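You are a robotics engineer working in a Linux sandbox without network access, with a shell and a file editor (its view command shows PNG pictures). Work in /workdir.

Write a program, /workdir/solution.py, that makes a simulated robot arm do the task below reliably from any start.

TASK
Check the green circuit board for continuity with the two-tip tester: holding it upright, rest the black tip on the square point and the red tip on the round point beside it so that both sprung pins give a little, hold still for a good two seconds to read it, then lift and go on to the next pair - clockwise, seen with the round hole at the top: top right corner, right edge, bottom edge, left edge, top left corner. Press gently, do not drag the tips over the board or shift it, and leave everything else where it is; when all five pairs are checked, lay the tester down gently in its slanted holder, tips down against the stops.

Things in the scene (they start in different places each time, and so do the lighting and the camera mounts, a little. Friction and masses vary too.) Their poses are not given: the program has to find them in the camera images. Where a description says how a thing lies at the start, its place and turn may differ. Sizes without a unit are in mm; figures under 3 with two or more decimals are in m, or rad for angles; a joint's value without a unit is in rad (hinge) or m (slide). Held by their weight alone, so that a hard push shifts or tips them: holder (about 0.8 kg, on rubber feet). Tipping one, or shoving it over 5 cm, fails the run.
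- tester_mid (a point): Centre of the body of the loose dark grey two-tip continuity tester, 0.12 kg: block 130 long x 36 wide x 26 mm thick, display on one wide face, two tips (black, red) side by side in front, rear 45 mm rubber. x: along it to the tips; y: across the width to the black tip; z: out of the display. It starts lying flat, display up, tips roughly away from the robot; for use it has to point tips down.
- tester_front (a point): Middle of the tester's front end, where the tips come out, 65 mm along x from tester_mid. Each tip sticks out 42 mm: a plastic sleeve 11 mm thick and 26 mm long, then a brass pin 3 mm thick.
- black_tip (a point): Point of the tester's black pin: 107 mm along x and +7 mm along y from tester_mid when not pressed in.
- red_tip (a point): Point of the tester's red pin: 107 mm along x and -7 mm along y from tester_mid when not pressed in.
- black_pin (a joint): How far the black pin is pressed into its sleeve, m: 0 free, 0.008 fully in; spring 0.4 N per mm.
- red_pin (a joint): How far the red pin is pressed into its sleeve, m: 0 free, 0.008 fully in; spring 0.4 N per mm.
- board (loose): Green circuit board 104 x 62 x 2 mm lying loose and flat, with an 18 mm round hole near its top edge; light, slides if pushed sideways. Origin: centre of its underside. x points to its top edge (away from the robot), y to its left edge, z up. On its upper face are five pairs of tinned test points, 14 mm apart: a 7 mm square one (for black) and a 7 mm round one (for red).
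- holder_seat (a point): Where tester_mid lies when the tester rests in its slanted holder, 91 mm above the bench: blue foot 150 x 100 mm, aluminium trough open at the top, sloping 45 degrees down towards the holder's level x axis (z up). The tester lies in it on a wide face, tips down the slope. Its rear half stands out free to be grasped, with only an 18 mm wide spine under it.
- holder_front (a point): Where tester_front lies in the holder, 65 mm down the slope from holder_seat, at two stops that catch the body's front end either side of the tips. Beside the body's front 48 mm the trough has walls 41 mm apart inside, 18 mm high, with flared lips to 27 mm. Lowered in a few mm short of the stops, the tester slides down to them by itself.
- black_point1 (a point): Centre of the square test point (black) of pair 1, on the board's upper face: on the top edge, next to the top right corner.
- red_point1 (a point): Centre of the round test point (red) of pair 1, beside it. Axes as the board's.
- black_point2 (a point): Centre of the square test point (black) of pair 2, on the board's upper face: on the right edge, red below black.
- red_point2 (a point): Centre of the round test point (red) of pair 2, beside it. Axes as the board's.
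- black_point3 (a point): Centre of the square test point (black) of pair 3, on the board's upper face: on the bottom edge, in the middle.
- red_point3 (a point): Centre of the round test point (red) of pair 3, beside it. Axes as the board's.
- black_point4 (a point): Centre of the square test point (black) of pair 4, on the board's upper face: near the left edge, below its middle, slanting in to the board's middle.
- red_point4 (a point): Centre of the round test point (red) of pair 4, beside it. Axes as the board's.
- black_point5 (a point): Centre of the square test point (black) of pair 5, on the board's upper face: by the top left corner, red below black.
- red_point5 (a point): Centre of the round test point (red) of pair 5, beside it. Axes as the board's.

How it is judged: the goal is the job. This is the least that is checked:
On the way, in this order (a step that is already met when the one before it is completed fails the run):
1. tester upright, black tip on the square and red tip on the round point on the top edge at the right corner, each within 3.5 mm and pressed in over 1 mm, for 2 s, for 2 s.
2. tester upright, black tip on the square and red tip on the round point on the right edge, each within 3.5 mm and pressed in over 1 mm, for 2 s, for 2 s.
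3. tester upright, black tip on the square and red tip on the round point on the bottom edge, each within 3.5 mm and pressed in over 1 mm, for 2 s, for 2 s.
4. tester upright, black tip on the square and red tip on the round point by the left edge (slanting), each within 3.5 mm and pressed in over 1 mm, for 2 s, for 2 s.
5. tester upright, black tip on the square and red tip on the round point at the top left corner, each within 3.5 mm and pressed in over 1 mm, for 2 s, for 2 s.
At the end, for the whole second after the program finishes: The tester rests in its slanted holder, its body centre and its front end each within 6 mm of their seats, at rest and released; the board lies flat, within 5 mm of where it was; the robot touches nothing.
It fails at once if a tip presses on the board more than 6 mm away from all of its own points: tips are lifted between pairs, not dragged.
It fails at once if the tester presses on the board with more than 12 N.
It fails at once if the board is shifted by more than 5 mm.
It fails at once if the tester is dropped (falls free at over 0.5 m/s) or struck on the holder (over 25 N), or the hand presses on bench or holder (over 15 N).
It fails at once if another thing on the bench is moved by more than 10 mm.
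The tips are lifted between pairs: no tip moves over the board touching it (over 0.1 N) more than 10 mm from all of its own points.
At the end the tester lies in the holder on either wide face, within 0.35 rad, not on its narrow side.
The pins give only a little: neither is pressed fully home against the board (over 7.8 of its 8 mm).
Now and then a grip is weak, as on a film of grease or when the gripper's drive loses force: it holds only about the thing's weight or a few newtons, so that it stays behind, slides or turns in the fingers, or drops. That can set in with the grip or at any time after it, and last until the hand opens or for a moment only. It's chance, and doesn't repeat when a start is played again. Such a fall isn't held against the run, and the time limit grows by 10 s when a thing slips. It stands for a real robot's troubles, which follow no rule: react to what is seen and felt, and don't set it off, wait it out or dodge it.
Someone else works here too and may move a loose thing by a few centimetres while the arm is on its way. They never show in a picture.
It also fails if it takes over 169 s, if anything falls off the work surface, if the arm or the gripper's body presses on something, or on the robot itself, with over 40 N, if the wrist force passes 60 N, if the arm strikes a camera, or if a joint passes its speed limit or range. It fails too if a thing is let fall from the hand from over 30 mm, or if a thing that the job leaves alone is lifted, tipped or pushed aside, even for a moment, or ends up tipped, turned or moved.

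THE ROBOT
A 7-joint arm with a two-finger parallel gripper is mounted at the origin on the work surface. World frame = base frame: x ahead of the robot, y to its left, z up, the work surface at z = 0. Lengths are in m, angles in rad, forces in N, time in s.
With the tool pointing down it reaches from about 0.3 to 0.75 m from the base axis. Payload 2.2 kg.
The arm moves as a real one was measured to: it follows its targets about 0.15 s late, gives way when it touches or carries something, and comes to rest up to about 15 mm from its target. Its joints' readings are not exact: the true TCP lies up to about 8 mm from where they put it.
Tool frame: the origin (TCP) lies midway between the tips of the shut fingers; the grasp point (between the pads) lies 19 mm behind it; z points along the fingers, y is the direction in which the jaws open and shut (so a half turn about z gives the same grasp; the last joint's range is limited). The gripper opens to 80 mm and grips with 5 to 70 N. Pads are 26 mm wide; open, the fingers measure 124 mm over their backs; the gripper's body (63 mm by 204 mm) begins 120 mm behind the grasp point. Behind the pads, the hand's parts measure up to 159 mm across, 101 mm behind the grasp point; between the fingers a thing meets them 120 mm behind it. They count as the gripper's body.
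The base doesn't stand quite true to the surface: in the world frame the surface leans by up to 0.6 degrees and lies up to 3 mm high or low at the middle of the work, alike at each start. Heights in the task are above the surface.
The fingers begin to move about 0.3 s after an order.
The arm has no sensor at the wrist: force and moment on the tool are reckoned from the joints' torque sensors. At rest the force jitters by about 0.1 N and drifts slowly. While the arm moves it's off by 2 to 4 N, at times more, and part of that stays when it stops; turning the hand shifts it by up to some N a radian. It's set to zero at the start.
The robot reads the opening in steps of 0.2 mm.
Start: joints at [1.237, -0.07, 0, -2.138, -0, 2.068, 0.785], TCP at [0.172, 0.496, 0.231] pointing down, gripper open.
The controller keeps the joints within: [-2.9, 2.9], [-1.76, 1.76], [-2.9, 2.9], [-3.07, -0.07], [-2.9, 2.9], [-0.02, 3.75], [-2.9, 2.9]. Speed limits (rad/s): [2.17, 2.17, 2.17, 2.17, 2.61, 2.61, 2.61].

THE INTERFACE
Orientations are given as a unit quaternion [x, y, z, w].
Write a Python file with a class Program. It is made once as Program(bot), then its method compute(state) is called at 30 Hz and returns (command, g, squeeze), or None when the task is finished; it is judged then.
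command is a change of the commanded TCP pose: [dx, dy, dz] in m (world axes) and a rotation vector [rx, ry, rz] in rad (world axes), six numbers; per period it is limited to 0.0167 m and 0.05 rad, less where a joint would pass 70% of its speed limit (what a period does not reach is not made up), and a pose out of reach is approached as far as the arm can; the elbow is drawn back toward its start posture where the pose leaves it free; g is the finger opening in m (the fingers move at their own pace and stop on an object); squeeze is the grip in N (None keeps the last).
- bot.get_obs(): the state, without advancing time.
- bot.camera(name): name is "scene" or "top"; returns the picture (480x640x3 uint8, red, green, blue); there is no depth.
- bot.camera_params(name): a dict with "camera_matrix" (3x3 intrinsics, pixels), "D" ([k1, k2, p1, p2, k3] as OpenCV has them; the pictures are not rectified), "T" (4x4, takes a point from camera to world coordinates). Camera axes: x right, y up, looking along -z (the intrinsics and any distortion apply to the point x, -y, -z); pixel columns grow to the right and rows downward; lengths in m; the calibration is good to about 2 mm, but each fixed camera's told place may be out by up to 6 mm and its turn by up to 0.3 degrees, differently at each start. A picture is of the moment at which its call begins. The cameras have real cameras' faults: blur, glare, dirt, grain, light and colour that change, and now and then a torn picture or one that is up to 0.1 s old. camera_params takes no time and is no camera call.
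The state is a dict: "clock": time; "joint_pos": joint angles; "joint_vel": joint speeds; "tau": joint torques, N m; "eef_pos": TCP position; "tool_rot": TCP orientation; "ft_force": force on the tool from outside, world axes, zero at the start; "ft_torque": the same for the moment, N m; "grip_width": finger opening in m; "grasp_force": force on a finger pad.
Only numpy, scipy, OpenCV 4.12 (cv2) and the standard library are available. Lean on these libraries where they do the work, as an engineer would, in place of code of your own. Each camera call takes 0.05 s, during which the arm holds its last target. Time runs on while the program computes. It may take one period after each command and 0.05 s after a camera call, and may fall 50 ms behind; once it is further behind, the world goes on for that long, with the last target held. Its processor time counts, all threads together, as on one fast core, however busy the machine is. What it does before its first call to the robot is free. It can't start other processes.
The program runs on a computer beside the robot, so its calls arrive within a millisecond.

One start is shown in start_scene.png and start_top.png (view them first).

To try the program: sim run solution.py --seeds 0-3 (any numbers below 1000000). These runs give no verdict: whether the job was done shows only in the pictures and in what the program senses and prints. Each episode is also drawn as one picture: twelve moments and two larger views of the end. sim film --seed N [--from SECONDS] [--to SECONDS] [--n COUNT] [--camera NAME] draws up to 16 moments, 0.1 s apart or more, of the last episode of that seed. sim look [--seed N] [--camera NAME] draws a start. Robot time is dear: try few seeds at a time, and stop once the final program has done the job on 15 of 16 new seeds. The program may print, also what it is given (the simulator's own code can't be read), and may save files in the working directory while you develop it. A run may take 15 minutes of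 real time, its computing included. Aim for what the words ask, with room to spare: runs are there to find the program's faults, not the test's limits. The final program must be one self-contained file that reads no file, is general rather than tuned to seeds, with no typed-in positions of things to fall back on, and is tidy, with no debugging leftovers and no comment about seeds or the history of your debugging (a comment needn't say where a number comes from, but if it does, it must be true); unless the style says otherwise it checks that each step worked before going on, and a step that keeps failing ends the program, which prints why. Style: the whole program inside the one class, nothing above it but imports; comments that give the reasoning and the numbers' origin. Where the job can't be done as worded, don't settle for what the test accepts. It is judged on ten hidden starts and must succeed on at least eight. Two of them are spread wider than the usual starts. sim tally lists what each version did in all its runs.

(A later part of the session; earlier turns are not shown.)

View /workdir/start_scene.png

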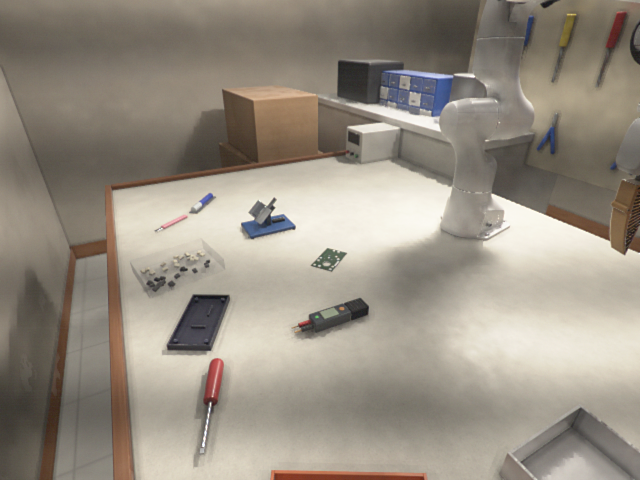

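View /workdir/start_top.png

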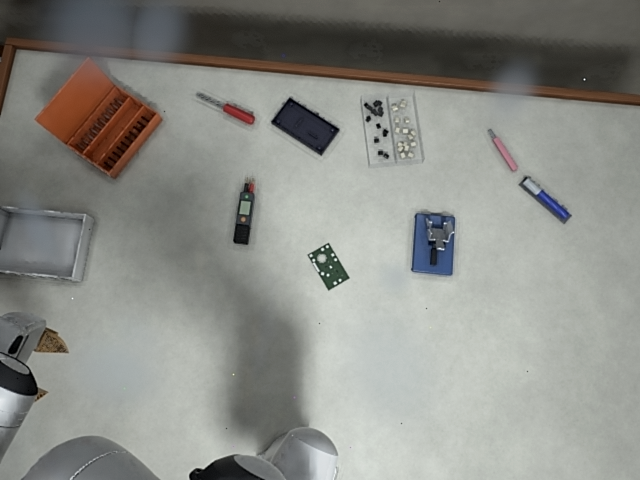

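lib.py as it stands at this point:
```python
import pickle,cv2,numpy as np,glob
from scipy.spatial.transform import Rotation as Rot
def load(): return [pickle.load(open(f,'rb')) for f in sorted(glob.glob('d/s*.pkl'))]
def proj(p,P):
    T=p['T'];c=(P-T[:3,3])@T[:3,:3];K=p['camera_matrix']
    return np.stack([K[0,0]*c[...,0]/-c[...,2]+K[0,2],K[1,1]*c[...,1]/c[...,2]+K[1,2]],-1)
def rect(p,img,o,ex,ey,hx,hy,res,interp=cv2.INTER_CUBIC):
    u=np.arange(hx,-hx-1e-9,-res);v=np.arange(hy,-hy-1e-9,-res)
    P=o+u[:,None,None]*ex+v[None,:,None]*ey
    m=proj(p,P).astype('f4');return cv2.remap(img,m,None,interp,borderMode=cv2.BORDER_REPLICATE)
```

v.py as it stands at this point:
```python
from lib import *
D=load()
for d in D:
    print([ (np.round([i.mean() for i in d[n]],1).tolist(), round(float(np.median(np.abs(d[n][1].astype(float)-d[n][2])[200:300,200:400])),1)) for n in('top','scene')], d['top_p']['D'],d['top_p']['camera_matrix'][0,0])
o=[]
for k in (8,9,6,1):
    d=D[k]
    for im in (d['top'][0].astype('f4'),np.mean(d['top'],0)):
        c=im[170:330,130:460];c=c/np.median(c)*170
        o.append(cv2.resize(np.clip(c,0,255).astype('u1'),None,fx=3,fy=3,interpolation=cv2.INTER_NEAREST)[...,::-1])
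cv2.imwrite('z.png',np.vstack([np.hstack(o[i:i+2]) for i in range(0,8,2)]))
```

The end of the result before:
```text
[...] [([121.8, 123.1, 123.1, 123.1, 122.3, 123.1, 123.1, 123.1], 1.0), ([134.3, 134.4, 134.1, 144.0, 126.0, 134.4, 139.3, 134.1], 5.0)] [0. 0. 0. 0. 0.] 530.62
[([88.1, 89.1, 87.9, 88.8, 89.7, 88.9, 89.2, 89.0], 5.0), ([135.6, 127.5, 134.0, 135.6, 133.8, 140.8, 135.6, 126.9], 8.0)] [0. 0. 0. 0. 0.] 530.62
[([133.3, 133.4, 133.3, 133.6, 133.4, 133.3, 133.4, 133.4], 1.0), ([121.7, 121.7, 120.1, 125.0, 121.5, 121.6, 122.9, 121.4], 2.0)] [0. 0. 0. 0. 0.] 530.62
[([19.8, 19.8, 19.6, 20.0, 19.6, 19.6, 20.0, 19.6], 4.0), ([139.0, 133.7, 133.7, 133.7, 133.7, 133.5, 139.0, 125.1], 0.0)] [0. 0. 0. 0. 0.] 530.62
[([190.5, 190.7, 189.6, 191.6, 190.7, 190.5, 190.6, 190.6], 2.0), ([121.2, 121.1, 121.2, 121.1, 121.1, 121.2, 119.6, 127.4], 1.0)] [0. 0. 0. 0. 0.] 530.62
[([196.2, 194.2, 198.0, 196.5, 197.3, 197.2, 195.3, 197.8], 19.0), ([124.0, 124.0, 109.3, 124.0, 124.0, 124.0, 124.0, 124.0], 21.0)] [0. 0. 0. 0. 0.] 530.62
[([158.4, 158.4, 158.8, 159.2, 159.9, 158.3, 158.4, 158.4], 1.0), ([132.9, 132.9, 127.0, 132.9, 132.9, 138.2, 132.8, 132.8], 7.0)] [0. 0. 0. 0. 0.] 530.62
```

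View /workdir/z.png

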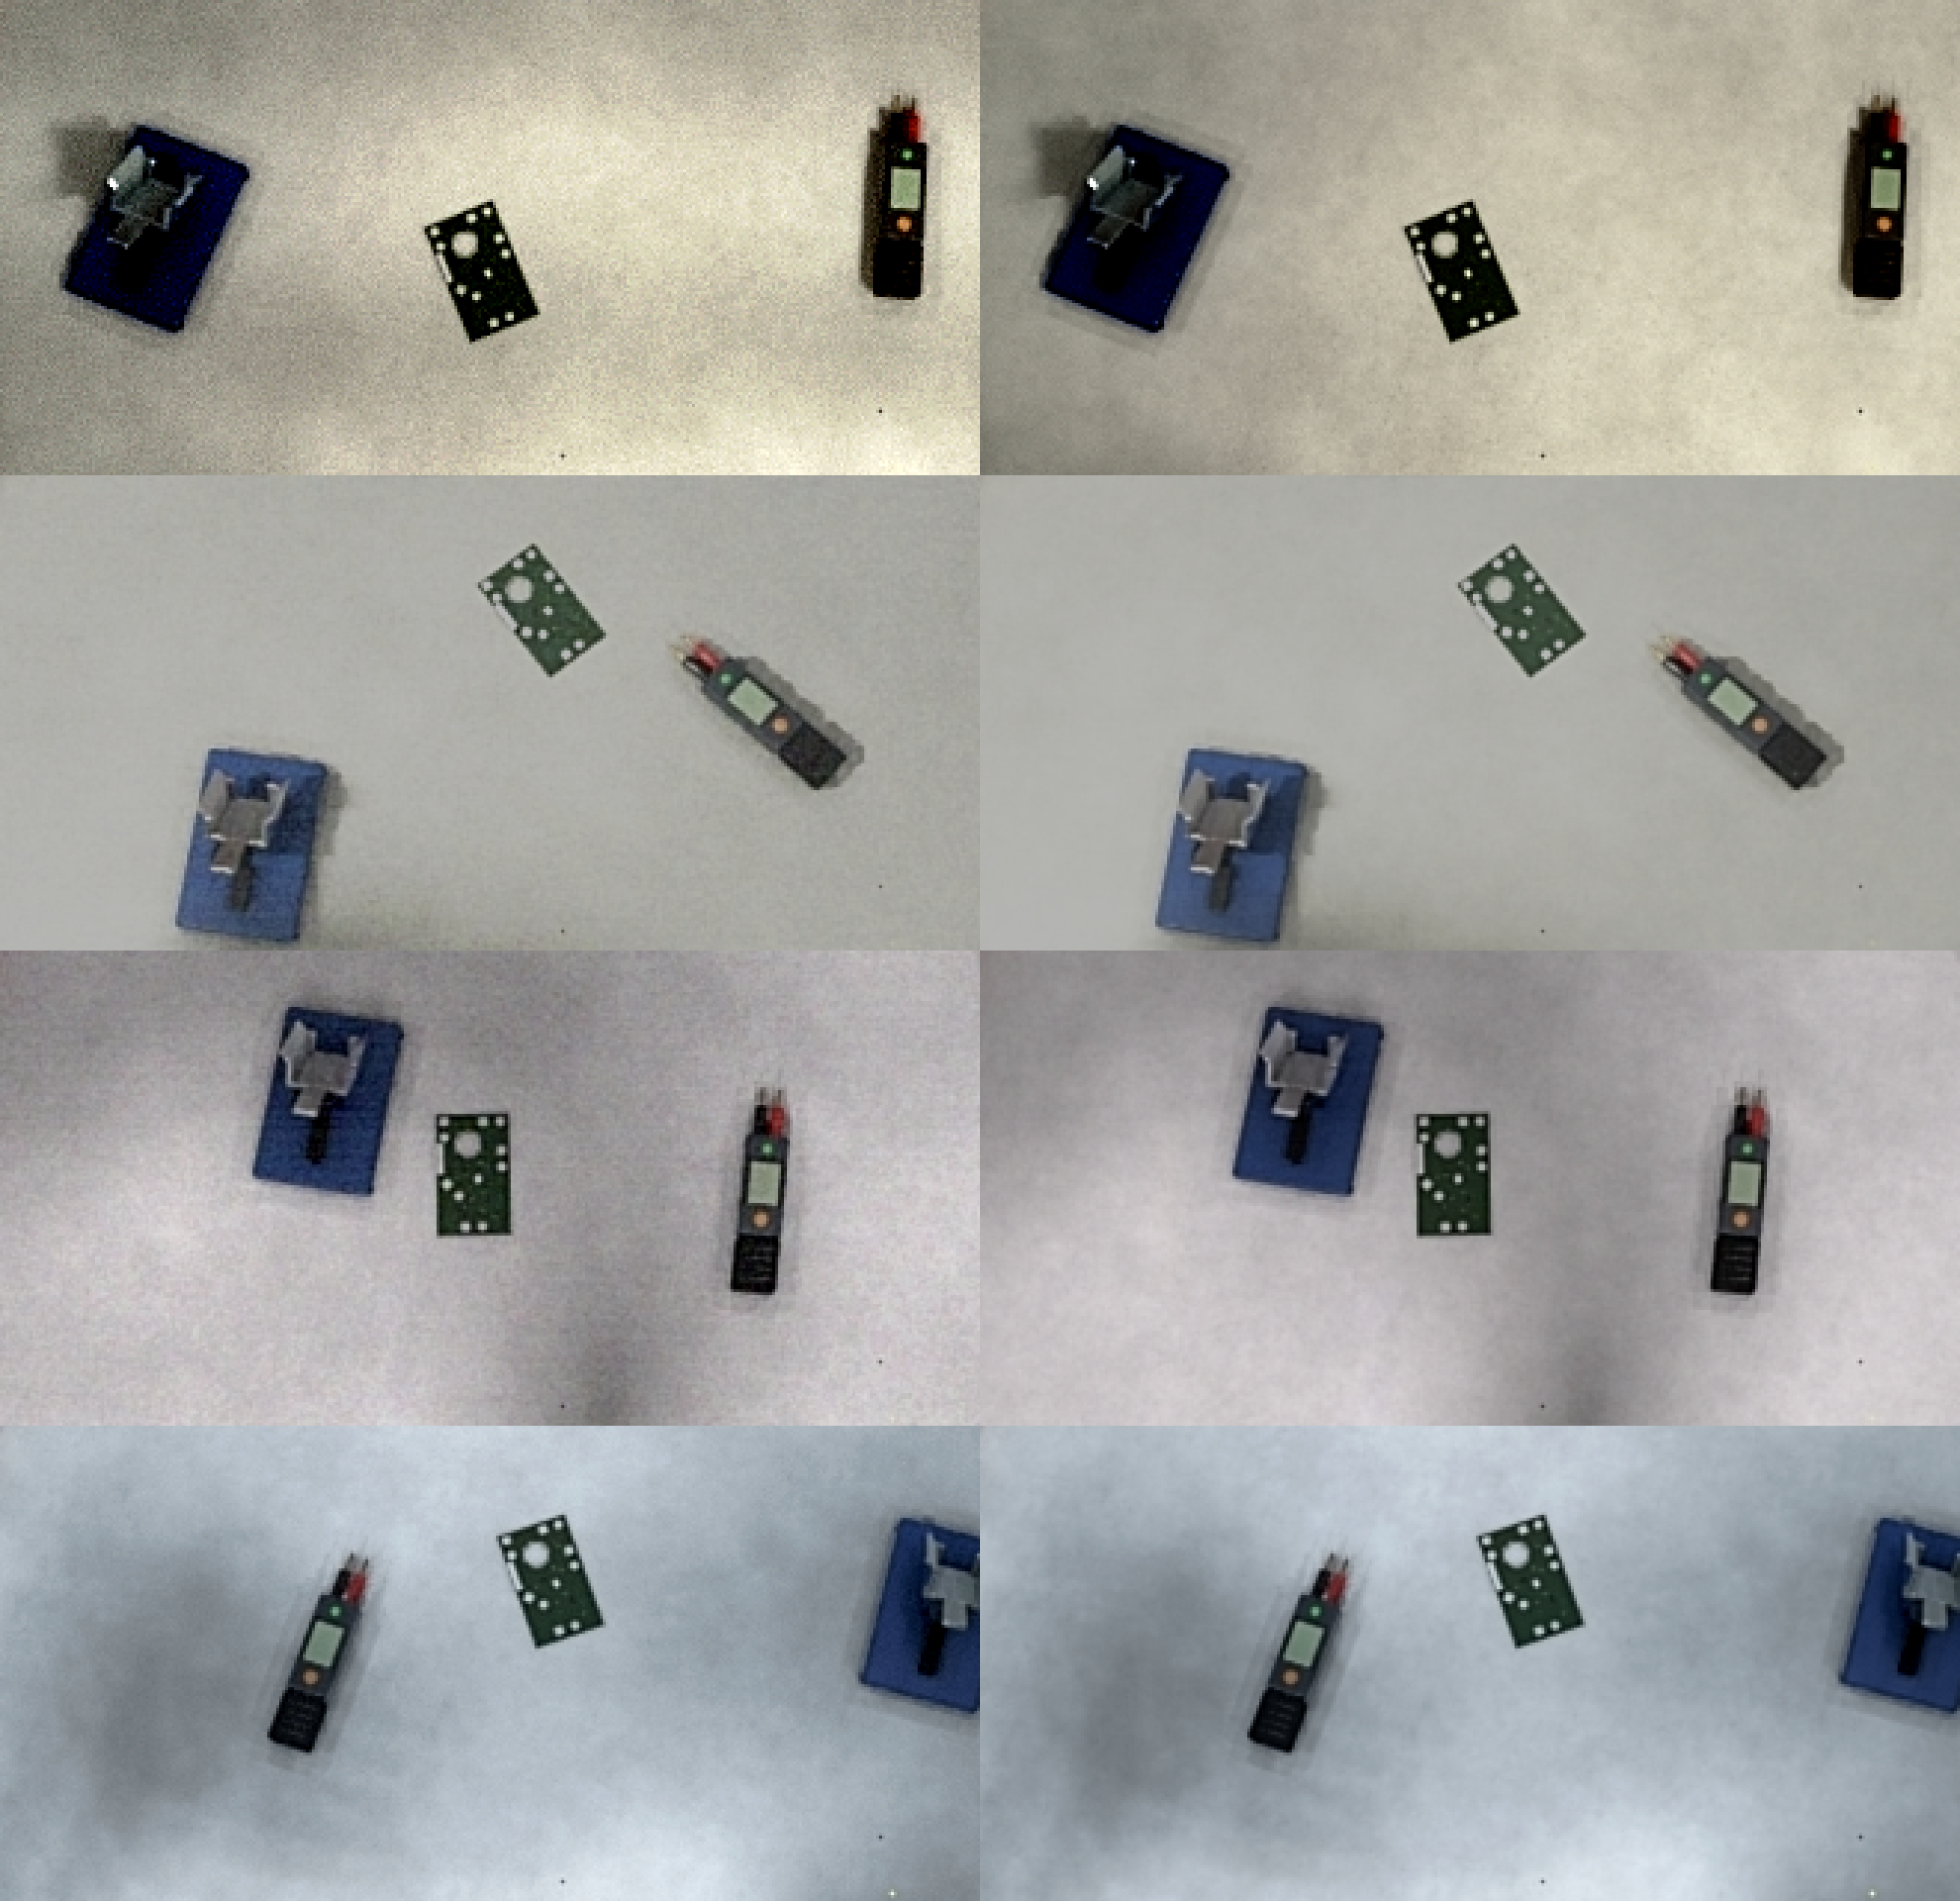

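```bash
cd /workdir; cat > v.py <<'E'
from lib import *
from scipy.optimize import least_squares
D=load()
Z=np.array([0,0,1.])
# hand seeds from the contact sheet: pixel of (board, tester mid, holder) and image angles
px={'b':[(327,228),(315,222),(303,251),(274,228),(332,224),(262,263),(289,245),(297,198),(292,260),(312,215),(348,214),(309,241)],
't':[(186,260),(237,253),(170,270),(202,257),(200,239),(411,242),(385,257),(190,254),(432,244),(392,252),(390,252),(147,255)],
'h':[(423,206),(445,233),(398,258),(429,269),(417,238),(209,252),(240,221),(421,297),(182,247),(213,295),(220,221),(462,265)]}
def back(p,uv,z):
    K=p['camera_matrix'];r=p['T'][:3,:3]@[(uv[0]-K[0,2])/K[0,0],-(uv[1]-K[1,2])/K[0,0],-1];o=p['T'][:3,3];return o+r*(z-o[2])/r[2]
def ax(a): return np.array([np.cos(a),np.sin(a),0]),np.array([-np.sin(a),np.cos(a),0])
out=[];poses={}
for key,z,hx,hy in(('b',.002,.062,.042),('t',.026,.115,.03),('h',.015,.09,.065)):
    def get(k,q,res=.001):
        d=D[k];im=np.mean(d['top'],0).astype('f4')
        r=rect(d['top_p'],im,np.array([q[0],q[1],z]),*ax(q[2]),hx,hy,res)
        e=np.concatenate([r[0],r[-1],r[:,0],r[:,-1]]);return r/np.median(e,0)
    u=np.arange(hx,-hx-1e-9,-.001);v=np.arange(hy,-hy-1e-9,-.001)
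    a,b={'b':(.052,.031),'t':(.065,.018),'h':(.075,.05)}[key]
    ref=np.repeat(cv2.GaussianBlur(1-.7*((abs(u)[:,None]<a)&(abs(v)[None]<b)),(0,0),2)[...,None],3,2)
    Q=[]
    nz=lambda x:(x-x.mean())/x.std()
    for k in range(12):
        c=back(D[k]['top_p'],px[key][k],z)
        Q.append(min(([c[0],c[1],t] for t in np.arange(-1,1,.1)),key=lambda q:((nz(get(k,q))-nz(ref))**2).sum()))
    for it in range(3):
        Q=[least_squares(lambda q:(nz(get(k,q))-nz(ref)).ravel(),np.array(Q[k]),x_scale=[.001,.001,.02],jac=lambda q:np.stack([((nz(get(k,q+e))-nz(get(k,q-e)))/2/e.max()).ravel() for e in np.diag([5e-4,5e-4,.01])],1)).x for k in range(12)]
        ref=np.mean([get(k,Q[k]) for k in range(12)],0)
    poses[key]=np.array(Q);print(key,np.round(Q,3))
    big=np.mean([get(k,Q[k],.0002) for k in range(12)],0)
    np.save('avg_'+key,big)
    b=np.clip(big*190,0,255).astype('u1');out.append(np.pad(b,((0,1151-len(b)),(0,0),(0,0))))
pickle.dump(poses,open('poses.pkl','wb'))
cv2.imwrite('z.png',np.hstack(out)[...,::-1])
E
python3 v.py
cat > kin.py <<'E'
import numpy as np
from scipy.spatial.transform import Rotation as Rot
DH=[(0,.333,0),(0,0,-np.pi/2),(0,.316,np.pi/2),(.0825,0,np.pi/2),(-.0825,.384,-np.pi/2),(0,0,np.pi/2),(.088,0,np.pi/2)]
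def frames(q):
    T=np.eye(4);o=[]
    for (a,d,al),t in zip(DH,q):
        c,s,ca,sa=np.cos(t),np.sin(t),np.cos(al),np.sin(al)
        T=T@np.array([[c,-s,0,a],[s*ca,c*ca,-sa,-sa*d],[s*sa,c*sa,ca,ca*d],[0,0,0,1]]);o.append(T)
    return o
if __name__=='__main__':
    from lib import load
    st=load()[0]['st'];T=np.eye(4);T[:3,3]=st['eef_pos'];T[:3,:3]=Rot.from_quat(st['tool_rot']).as_matrix()
    print(np.round(np.linalg.inv(frames(st['joint_pos'])[-1])@T,5),T)
E
python3 kin.py
```

View /workdir/z.png

```text
b [[ 0.573 -0.048 -0.094]
 [ 0.586 -0.003  0.291]
 [ 0.491  0.037 -0.174]
 [ 0.561  0.109 -0.316]
 [ 0.585 -0.062 -0.105]
 [ 0.488  0.122  0.292]
 [ 0.53   0.045  0.033]
 [ 0.639  0.065 -0.199]
 [ 0.485  0.03   0.412]
 [ 0.617 -0.005  0.604]
 [ 0.608 -0.072 -0.5  ]
 [ 0.513 -0.002 -0.413]]
t [[ 0.496  0.293 -0.173]
 [ 0.51   0.194 -0.351]
 [ 0.431  0.362 -0.159]
 [ 0.47   0.277 -0.192]
 [ 0.571  0.268 -0.667]
 [ 0.5   -0.24  -0.645]
 [ 0.497 -0.19  -0.098]
 [ 0.471  0.306  0.011]
 [ 0.536 -0.308 -0.031]
 [ 0.505 -0.193  0.79 ]
 [ 0.507 -0.178 -0.126]
 [ 0.465  0.388  0.292]]
h [[ 0.618 -0.287 -0.655]
 [ 0.54  -0.326 -0.318]
 [ 0.474 -0.196  0.201]
 [ 0.487 -0.281  0.043]
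 [ 0.524 -0.268  0.034]
 [ 0.53   0.249  0.028]
 [ 0.59   0.167 -0.156]
 [ 0.42  -0.258 -0.26 ]
 [ 0.512  0.299 -0.365]
 [ 0.423  0.239 -0.188]
 [ 0.569  0.251  0.036]
 [ 0.463 -0.389 -0.523]]
[[ 0.70739  0.70683 -0.      -0.     ]
 [-0.70683  0.70739 -0.      -0.     ]
 [ 0.       0.       1.       0.3123 ]
 [ 0.       0.       0.       1.     ]] [[ 3.27632464e-01  9.44804929e-01 -7.83571879e-04  1.71604740e-01]
 [ 9.44802226e-01 -3.27633401e-01 -2.26024125e-03  4.94865065e-01]
 [-2.39221139e-03  2.07953042e-07 -9.99997139e-01  2.30049054e-01]
 [ 0.00000000e+00  0.00000000e+00  0.00000000e+00  1.00000000e+00]]
```

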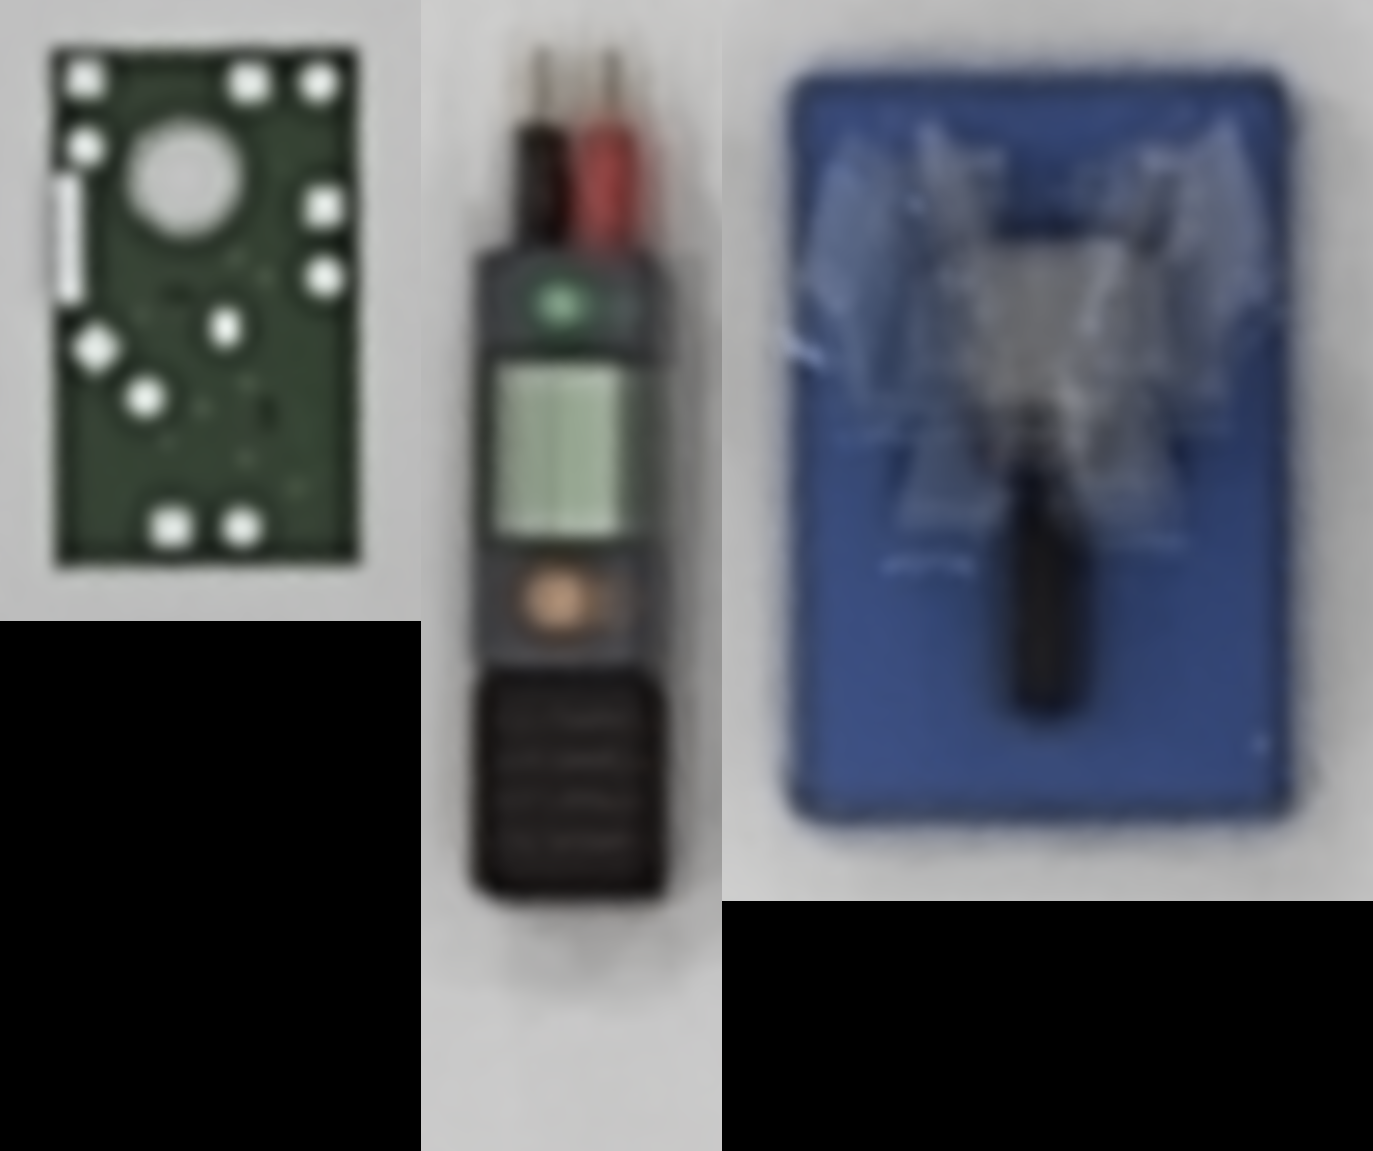

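```bash
cd /workdir; cat > v.py <<'E'
from lib import *
D=load();P=pickle.load(open('poses.pkl','rb'))
o=[]
for k,n in((8,'scene'),(9,'scene'),(10,'scene'),(6,'scene'),(10,'top'),(2,'top')):
    d=D[k];u,v=np.round(proj(d[n+'_p'],np.array([*P['h'][k][:2],.04]))).astype(int)
    r=55 if n=='scene' else 40
    c=np.median(d[n],0)[v-r:v+r,u-r:u+r];c=(c/255)**.7*255
    o.append(cv2.resize(c.astype('u1'),(600,600),interpolation=cv2.INTER_CUBIC)[...,::-1])
cv2.imwrite('z.png',np.vstack([np.hstack(o[:3]),np.hstack(o[3:])]))
E
python3 v.py
```

View /workdir/z.png

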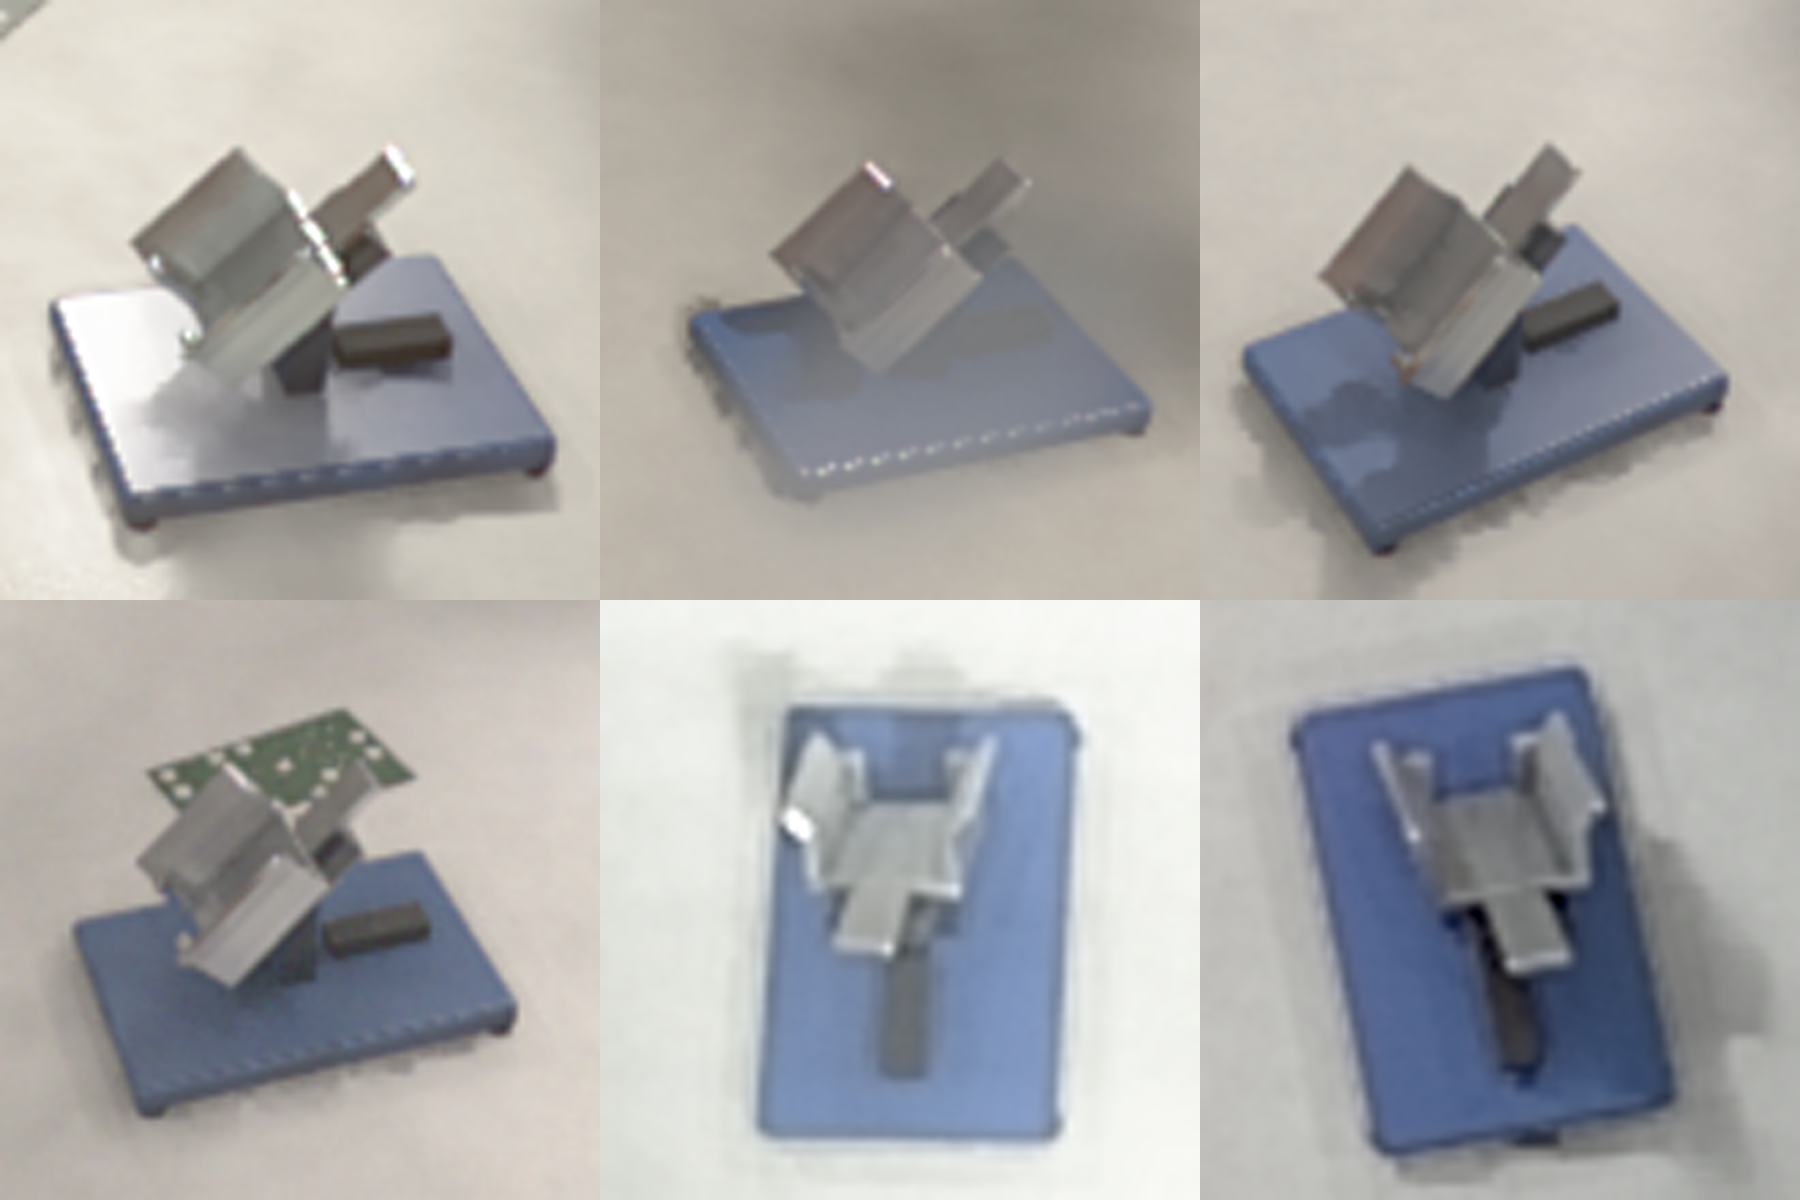

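```bash
cd /workdir; cat > vis.py <<'E'
import cv2,numpy as np
from scipy.spatial.transform import Rotation as Rot
def pose(t=(0,0,0),r=(0,0,0)):
    T=np.eye(4);T[:3,:3]=Rot.from_rotvec(r).as_matrix();T[:3,3]=t;return T
def move(T,P): return P@T[:3,:3].T+T[:3,3]
def ring(x,y,r,n=12,ry=None,a0=0):
    a=a0+np.arange(n)*2*np.pi/n;return np.c_[x+r*np.cos(a),y+(ry or r)*np.sin(a)]
def rect2(x0,x1,y0,y1): return np.array([[x0,y0],[x1,y0],[x1,y1],[x0,y1]],float)
class M:
    def __init__(s): s.faces=[];s.col=[]
    def lab(s,c): s.col.append(c);return len(s.col)-1
    def flat(s,o,z,l): s.faces.append((np.c_[o,np.full(len(o),z)]/1000,l))
    def prism(s,o,z0,z1,c,T=np.eye(4),one=False):
        lo,hi=(move(T,np.c_[o,np.full(len(o),z)])/1000 for z in(z0,z1))
        F=[hi,lo[::-1]]+[np.array([lo[i-1],lo[i],hi[i],hi[i-1]]) for i in range(len(o))]
        l=s.lab(c) if one else None
        for f in F: s.faces.append((f,l if one else s.lab(c)))
    def box(s,x0,x1,y0,y1,z0,z1,c,T=np.eye(4)): s.prism(rect2(x0,x1,y0,y1),z0,z1,c,T)
PB=dict(b1x=45,b1y=-8.6,r1x=45,r1y=-22.4,b2x=20.2,b2y=-23.6,r2x=6.2,r2y=-23.6,b3x=-44,b3y=7,r3x=-44,r3y=-7,b4x=-8,b4y=22,r4x=-18,r4y=12.2,b5x=45.6,b5y=24.2,r5x=32,r5y=24.2,hx=25.8,hy=4.2,hr=11.5,s0=.4,s1=26.4,s2=25,s3=30,ox=-4,oy=-3.8,orx=3.8,ory=2.7,L=52,W=31)
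def board(p):
    m=M();m.prism(rect2(-p['L'],p['L'],-p['W'],p['W']),0,2,(.25,.35,.25),one=True);t=m.lab((1.1,1.1,1.1))
    for i in'12345':
        m.flat(ring(p['b'+i+'x'],p['b'+i+'y'],4.95,4,a0=0 if i=='4' else np.pi/4),2.1,t);m.flat(ring(p['r'+i+'x'],p['r'+i+'y'],3.58),2.1,t)
    m.flat(ring(p['hx'],p['hy'],p['hr'],16),2.1,m.lab((1,1,1)))
    m.flat(rect2(p['s0'],p['s1'],p['s2'],p['s3']),2.1,m.lab((1.1,1.1,1.1)));m.flat(ring(p['ox'],p['oy'],p['orx'],ry=p['ory']),2.1,t)
    return m
PT=dict(d0=7,d1=42,dw=13,bx=-5,br=6,lx=54,lr=3.5,rw=18,rh=13,bw=18,bh=13,sl=91,sr=5.6,rx=-20,dz=13.5,bz=14,fx=65,ex=-65)
def tester(p):
    m=M();m.box(p['rx'],p['fx'],-p['bw'],p['bw'],-p['bh'],p['bh'],(.3,.3,.32));m.box(p['ex'],p['rx'],-p['rw'],p['rw'],-p['rh'],p['rh'],(.13,.13,.13))
    m.flat(rect2(p['d0'],p['d1'],-p['dw'],p['dw']),max(p['dz'],p['bh']+.1),m.lab((.75,.85,.7)))
    m.flat(ring(p['bx'],0,p['br']),max(p['bz'],p['bh']+.1),m.lab((.95,.6,.35)));m.flat(ring(p['lx'],0,p['lr']),max(p['bz'],p['bh']+.1),m.lab((.4,.8,.45)))
    X=pose(r=(0,np.pi/2,0))
    for y,c in((7,(.13,.13,.13)),(-7,(.75,.22,.22))):
        m.prism(ring(0,y,p['sr'],10),65,p['sl'],c,X,True);m.prism(ring(0,y,1.55,6),p['sl'],107,(.75,.62,.4),X,True)
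    return m
PH=dict(sx=-10,f0=4,f1=14,sp=-18,w0=17,w1=68,th=3,lip=31,lz=14,p0=-5,p1=15,pw=10,k0=-55,k1=-12,kw=7,kh=22,c0=5,c1=25,cw=14,cz=-32,sy=0,st=13,sz=91)
def holder(p):
    m=M();al=(.62,.62,.62);dk=(.2,.2,.22)
    m.box(-75,75,-50,50,p['f0'],p['f1'],(.27,.37,.62))
    for x in(-69,69):
        for y in(-44,44): m.prism(ring(x,y,6,6),0,p['f0'],(.15,.15,.15),one=True)
    m.box(p['p0'],p['p1'],-p['pw'],p['pw'],p['f1'],50,dk);m.box(p['k0'],p['k1'],-p['kw'],p['kw'],p['f1'],p['kh'],dk)
    S=pose((p['sx'],p['sy'],p['sz']),(0,np.pi/4,0));t=p['th']
    m.box(p['sp'],p['w0'],-9,9,-13-t,-13,al,S);m.box(p['w0'],p['w1'],-20.5,20.5,-13-t,-13,al,S);m.box(p['c0'],p['c1'],-p['cw'],p['cw'],p['cz'],-13-t,dk,S)
    X=S@pose(r=np.ones(3)*2*np.pi/3/3**.5)
    for s in(1,-1):
        m.prism((rect2(20.5,20.5+t,-13-t,5)*[s,1])[::s],p['w0'],p['w1'],al,X)
        m.prism((np.array([[20.5,5],[20.5+t,5],[p['lip'],p['lz']-2],[p['lip']-t,p['lz']]])*[s,1])[::s],p['w0'],p['w1'],al,X)
        m.prism((rect2(p['st'],20.5,-13,5)*[s,1])[::s],65,68,al,X)
    return m
SS=4
def pix(K,P): return P[...,:2]/P[...,2:]*K[[0,1],[0,1]]+K[:2,2]
def render(m,C,K,roi):
    x0,y0,x1,y1=roi;h,w=(y1-y0)*SS,(x1-x0)*SS
    lab=np.full((h,w),len(m.col),np.int32);near=np.zeros((h,w),'f4')
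    U=((np.arange(w)+.5)/SS-.5+x0).astype('f4')[None];V=((np.arange(h)+.5)/SS-.5+y0).astype('f4')[:,None]
    for f,l in m.faces:
        P=move(C,f);a,b=P[1]-P[0],P[2]-P[1];n=a[[1,2,0]]*b[[2,0,1]]-a[[2,0,1]]*b[[1,2,0]];d=n@P[0]
        if d>=0: continue
        q=pix(K,P);lo=np.maximum((q.min(0)-(x0,y0)+.5)*SS,0).astype(int);hi=np.maximum((q.max(0)-(x0,y0)+.5)*SS+1,0).astype(int)
        sl=np.s_[lo[1]:hi[1],lo[0]:hi[0]];u,v=U[:,sl[1]],V[sl[0]]
        n=(n/d).tolist();z=(u-float(K[0,2]))*float(n[0]/K[0,0])+((v-float(K[1,2]))*float(n[1]/K[1,1])+n[2])
        ins=z>near[sl];q=q.tolist()
        for (ua,va),(ub,vb) in zip(q,q[1:]+q[:1]): ins&=(v-va)*(ub-ua)<=(u-ua)*(vb-va)
        lab[sl][ins]=l;near[sl][ins]=z[ins]
    return lab,near
def blur(a,s): return cv2.GaussianBlur(a,(0,0),s,borderType=cv2.BORDER_REPLICATE)
def cover(m,C,K,roi,sig):
    lab,near=render(m,C,K,roi);h,w=lab.shape[0]//SS,lab.shape[1]//SS;L=len(m.col)+1
    used=np.flatnonzero(np.bincount(lab.ravel(),minlength=L)[:-1]);lut=np.full(L,len(used));lut[used]=np.arange(len(used));n=len(used)+1
    cell=(np.arange(h*SS)//SS*w)[:,None]+np.arange(w*SS)//SS
    A=np.bincount((cell*n+lut[lab]).ravel(),minlength=h*w*n).reshape(h,w,n).astype('f4')/SS**2
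    return blur(A,sig),used,cv2.resize(near,(w,h),interpolation=cv2.INTER_AREA),1-A[...,-1]
def window(m,C,K,pad):
    q=pix(K,move(C,np.vstack([f for f,l in m.faces])));return (*np.maximum(q.min(0)-pad,0).astype(int),*np.minimum(q.max(0)+pad,(640,480)).astype(int))
def fill(img,w,s):
    w=w.astype('f4')[...,None]
    return (blur(img*w,s)+.02*blur(img*w,3*s)+1e-5*(img*w).sum((0,1))/w.sum())/(blur(w,s)+.02*blur(w,3*s)+1e-5)[...,None]
def cam(p):
    return p['T']@np.diag([1,-1,-1,1.])
def norm(ims):
    i=np.mean(ims,0).astype('f4');return i/np.median(i[200:400,150:450].reshape(-1,3),0)
E
cat > cal.py <<'E'
import sys
from lib import *
from vis import *
from multiprocessing import Pool
cv2.setNumThreads(1)
D=load();PP=pickle.load(open('poses.pkl','rb'))
key=sys.argv[1];mk,p={'b':(board,PB),'t':(tester,PT),'h':(holder,PH)}[key];p=dict(p);names=list(p)
views=[]
for k in range(12):
  for n in('top','scene'):
    if n=='scene' and key=='b' and k in(5,6):continue
    q=PP[key][k];C=np.linalg.inv(cam(D[k][n+'_p']))
    views.append(dict(k=k,n=n,K=D[k][n+'_p']['camera_matrix'],C=C,q=q.copy(),img=norm(D[k][n])))
def T(v,q): return v['C']@pose((q[0],q[1],.013 if key=='t' else 0),(0,0,q[2]))
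def lin(a):
    v,p,sig,withp=a;m=mk(p);K=v['K'];roi=window(m,T(v,v['q']),K,8);I=v['img'][roi[1]:roi[3],roi[0]:roi[2]]
    A,used,_,al=cover(m,T(v,v['q']),K,roi,sig)
    if sig>.8: I=blur(I,(sig**2-.36)**.5)
    B=fill(I,cv2.dilate(al,np.ones((5,5)))==0,2.5);Y=(I-A[...,-1:]*B).reshape(-1,3);a_=A[...,:-1].reshape(-1,len(used))
    c0=np.array(m.col);lam=.3 if sig<.8 else 3
    c=c0.copy();c[used]=np.linalg.solve(a_.T@a_+lam*np.eye(len(used)),a_.T@Y+lam*c0[used])
    def im(m,q):
        A,u,_,_=cover(m,T(v,q),K,roi,sig);return A[...,:-1]@c[u]+A[...,-1:]*B
    F=im(m,v['q']);r=(I-F);w=1/np.sqrt(1+(r**2).sum(2,keepdims=True)/.15**2)
    J=[(im(m,v['q']+e)-im(m,v['q']-e))/2/e.max() for e in np.diag([7e-4,7e-4,.012])]+[cv2.Laplacian(F,-1),F-blur(F,1.5)]
    if withp: J+=[(im(mk({**p,n:p[n]+.7}),v['q'])-im(mk({**p,n:p[n]-.7}),v['q']))/1.4 for n in names]
    J=np.stack([(j*w).ravel() for j in J],1);return J.T@J,J.T@(r*w).ravel(),(r**2*w*w).sum(),I,F
# coarse alignment of the scene views
for v in views:
    if v['n']=='scene':
        m=mk(p);roi=window(m,T(v,v['q']),v['K'],2);A,u,_,al=cover(m,T(v,v['q']),v['K'],roi,.7);F=(A[...,:-1]@np.array(m.col)[u]+A[...,-1:]).astype('f4')
        s=cv2.matchTemplate(v['img'][roi[1]-9:roi[3]+9,roi[0]-9:roi[2]+9],F,cv2.TM_CCOEFF_NORMED);d=np.array(cv2.minMaxLoc(s)[3])-9
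        f=lambda q:pix(v['K'],T(v,q)[:3,3]);J=np.stack([(f(v['q']+e)-f(v['q']))/.001 for e in np.eye(3)[:2]*.001],1);v['q'][:2]+=np.linalg.solve(J,d)
with Pool(4) as pool:
  for it in range(20):
    wp=it>=4;R=pool.map(lin,[(v,p,1.3 if it<3 else .6,wp) for v in views]);dp=np.zeros(len(names) if wp else 0)
    if wp:
        H=sum(h[5:,5:]-h[5:,:5]@np.linalg.solve(h[:5,:5],h[:5,5:]) for h,g,*_ in R);G=sum(g[5:]-h[5:,:5]@np.linalg.solve(h[:5,:5],g[:5]) for h,g,*_ in R)
        dp=np.clip(np.linalg.solve(H+.05*np.eye(len(H)),G)*1.3,-2,2)
        for n,d in zip(names,dp):p[n]+=d
    for v,(h,g,*_) in zip(views,R): v['q']+=np.linalg.solve(h[:5,:5],g[:5]-h[:5,5:]@dp)[:3]
print(sum(r[2] for r in R),{n:round(float(x),2) for n,x in p.items()})
pickle.dump([(v['k'],v['n'],v['q']) for v in views],open('fit_'+key+'.pkl','wb'))
for a in views:
    for b in views:
        if a['k']==b['k'] and a['n']=='top' and b['n']=='scene':print(a['k'],np.round((a['q']-b['q'])*1000,1))
o=[]
for r in R[-12:]:
    x=np.hstack([r[3],r[4]]);s=min(480/x.shape[1],300/x.shape[0]);x=cv2.resize(np.clip(x*190,0,255).astype('u1'),None,fx=s,fy=s,interpolation=cv2.INTER_CUBIC);o.append(np.pad(x,((0,301-x.shape[0]),(0,481-x.shape[1]),(0,0))))
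cv2.imwrite('z_'+key+'.png',np.vstack([np.hstack(o[i:i+4]) for i in(0,4,8)])[...,::-1])
E
export OMP_NUM_THREADS=1 OPENBLAS_NUM_THREADS=1; for k in b t h; do time python3 cal.py $k; done
```

View /workdir/z_h.png

```text
121.88439475044659 {'b1x': 44.63, 'b1y': -8.99, 'r1x': 44.59, 'r1y': -22.88, 'b2x': 19.82, 'b2y': -23.74, 'r2x': 5.74, 'r2y': -23.75, 'b3x': -44.13, 'b3y': 7.07, 'r3x': -44.13, 'r3y': -6.94, 'b4x': -8.21, 'b4y': 21.9, 'r4x': -18.16, 'r4y': 12.12, 'b5x': 45.54, 'b5y': 23.75, 'r5x': 31.9, 'r5y': 23.82, 'hx': 25.82, 'hy': 4.1, 'hr': 11.26, 's0': 0.73, 's1': 26.64, 's2': 25.25, 's3': 29.07, 'ox': -4.21, 'oy': -3.98, 'orx': 3.94, 'ory': 2.77, 'L': 51.71, 'W': 30.64}
0 [12.3  7.  -1.6]
1 [-8.   4.   3.1]
2 [ 0.5 -4.3  3.8]
3 [-0.1  3.  -6.8]
4 [  7.2 -10.7   2.6]
7 [ 4.3 -0.5  7.5]
8 [-1.8 -1.6  2.1]
9 [10.7 -2.1  2.9]
10 [-5.4  2.5 -5.1]
11 [ 0.1 -3.3  4. ]
279.3167466820008 {'d0': 6.38, 'd1': 40.34, 'dw': 11.84, 'bx': -6.68, 'br': 5.85, 'lx': 52.39, 'lr': 4.14, 'rw': 17.41, 'rh': 11.55, 'bw': 18.14, 'bh': 11.52, 'sl': 90.76, 'sr': 6.38, 'rx': -19.67, 'dz': 14.05, 'bz': 14.57, 'fx': 63.96, 'ex': -64.52}
0 [14.2  7.3 -7.9]
1 [-9.   5.3 -5.9]
2 [ 0.8 -4.2 -4.4]
3 [ 2.4  1.7 -9.7]
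4 [  7.7  -4.  -10.4]
5 [ -4.8   5.2 -11.9]
6 [-6.2 -1.6  5.8]
7 [ 3.4 -2.2  3.1]
8 [-2.8  3.  38.8]
9 [ 6.6 -8.  -5.4]
10 [-7.  -0.4 -7.9]
11 [ 2.6 -2.6 -5.8]
557.1626453256937 {'sx': -5.98, 'f0': 1.86, 'f1': 13.95, 'sp': -19.55, 'w0': 17.17, 'w1': 68.14, 'th': 4.52, 'lip': 30.86, 'lz': 12.88, 'p0': -5.81, 'p1': 18.09, 'pw': 17.28, 'k0': -55.74, 'k1': -11.16, 'kw': 8.03, 'kh': 23.08, 'c0': 1.66, 'c1': 29.28, 'cw': 15.09, 'cz': -26.66, 'sy': 0.21, 'st': 13.56, 'sz': 92.74}
0 [ 8.4  1.3 -6.3]
1 [-13.5  -7.8   4.8]
2 [-2.9 -8.8 -5.1]
3 [ -6.4   0.5 -10.5]
4 [  0.7 -22.6  -1.1]
5 [ -2.1   2.4 -10.5]
6 [-6.3 -1.2  1.7]
7 [ 2.  -7.2  3.7]
8 [-1.3 -0.5  5.5]
9 [ 8.5 -1.3 13.3]
10 [-6.6  1.8  0. ]
11 [ -5.3 -11.6  -3.4]

real	0m36.382s
user	1m38.192s
sys	0m8.975s

real	0m40.064s
user	1m59.113s
sys	0m8.255s

real	1m5.166s
user	3m43.437s
sys	0m5.970s
```

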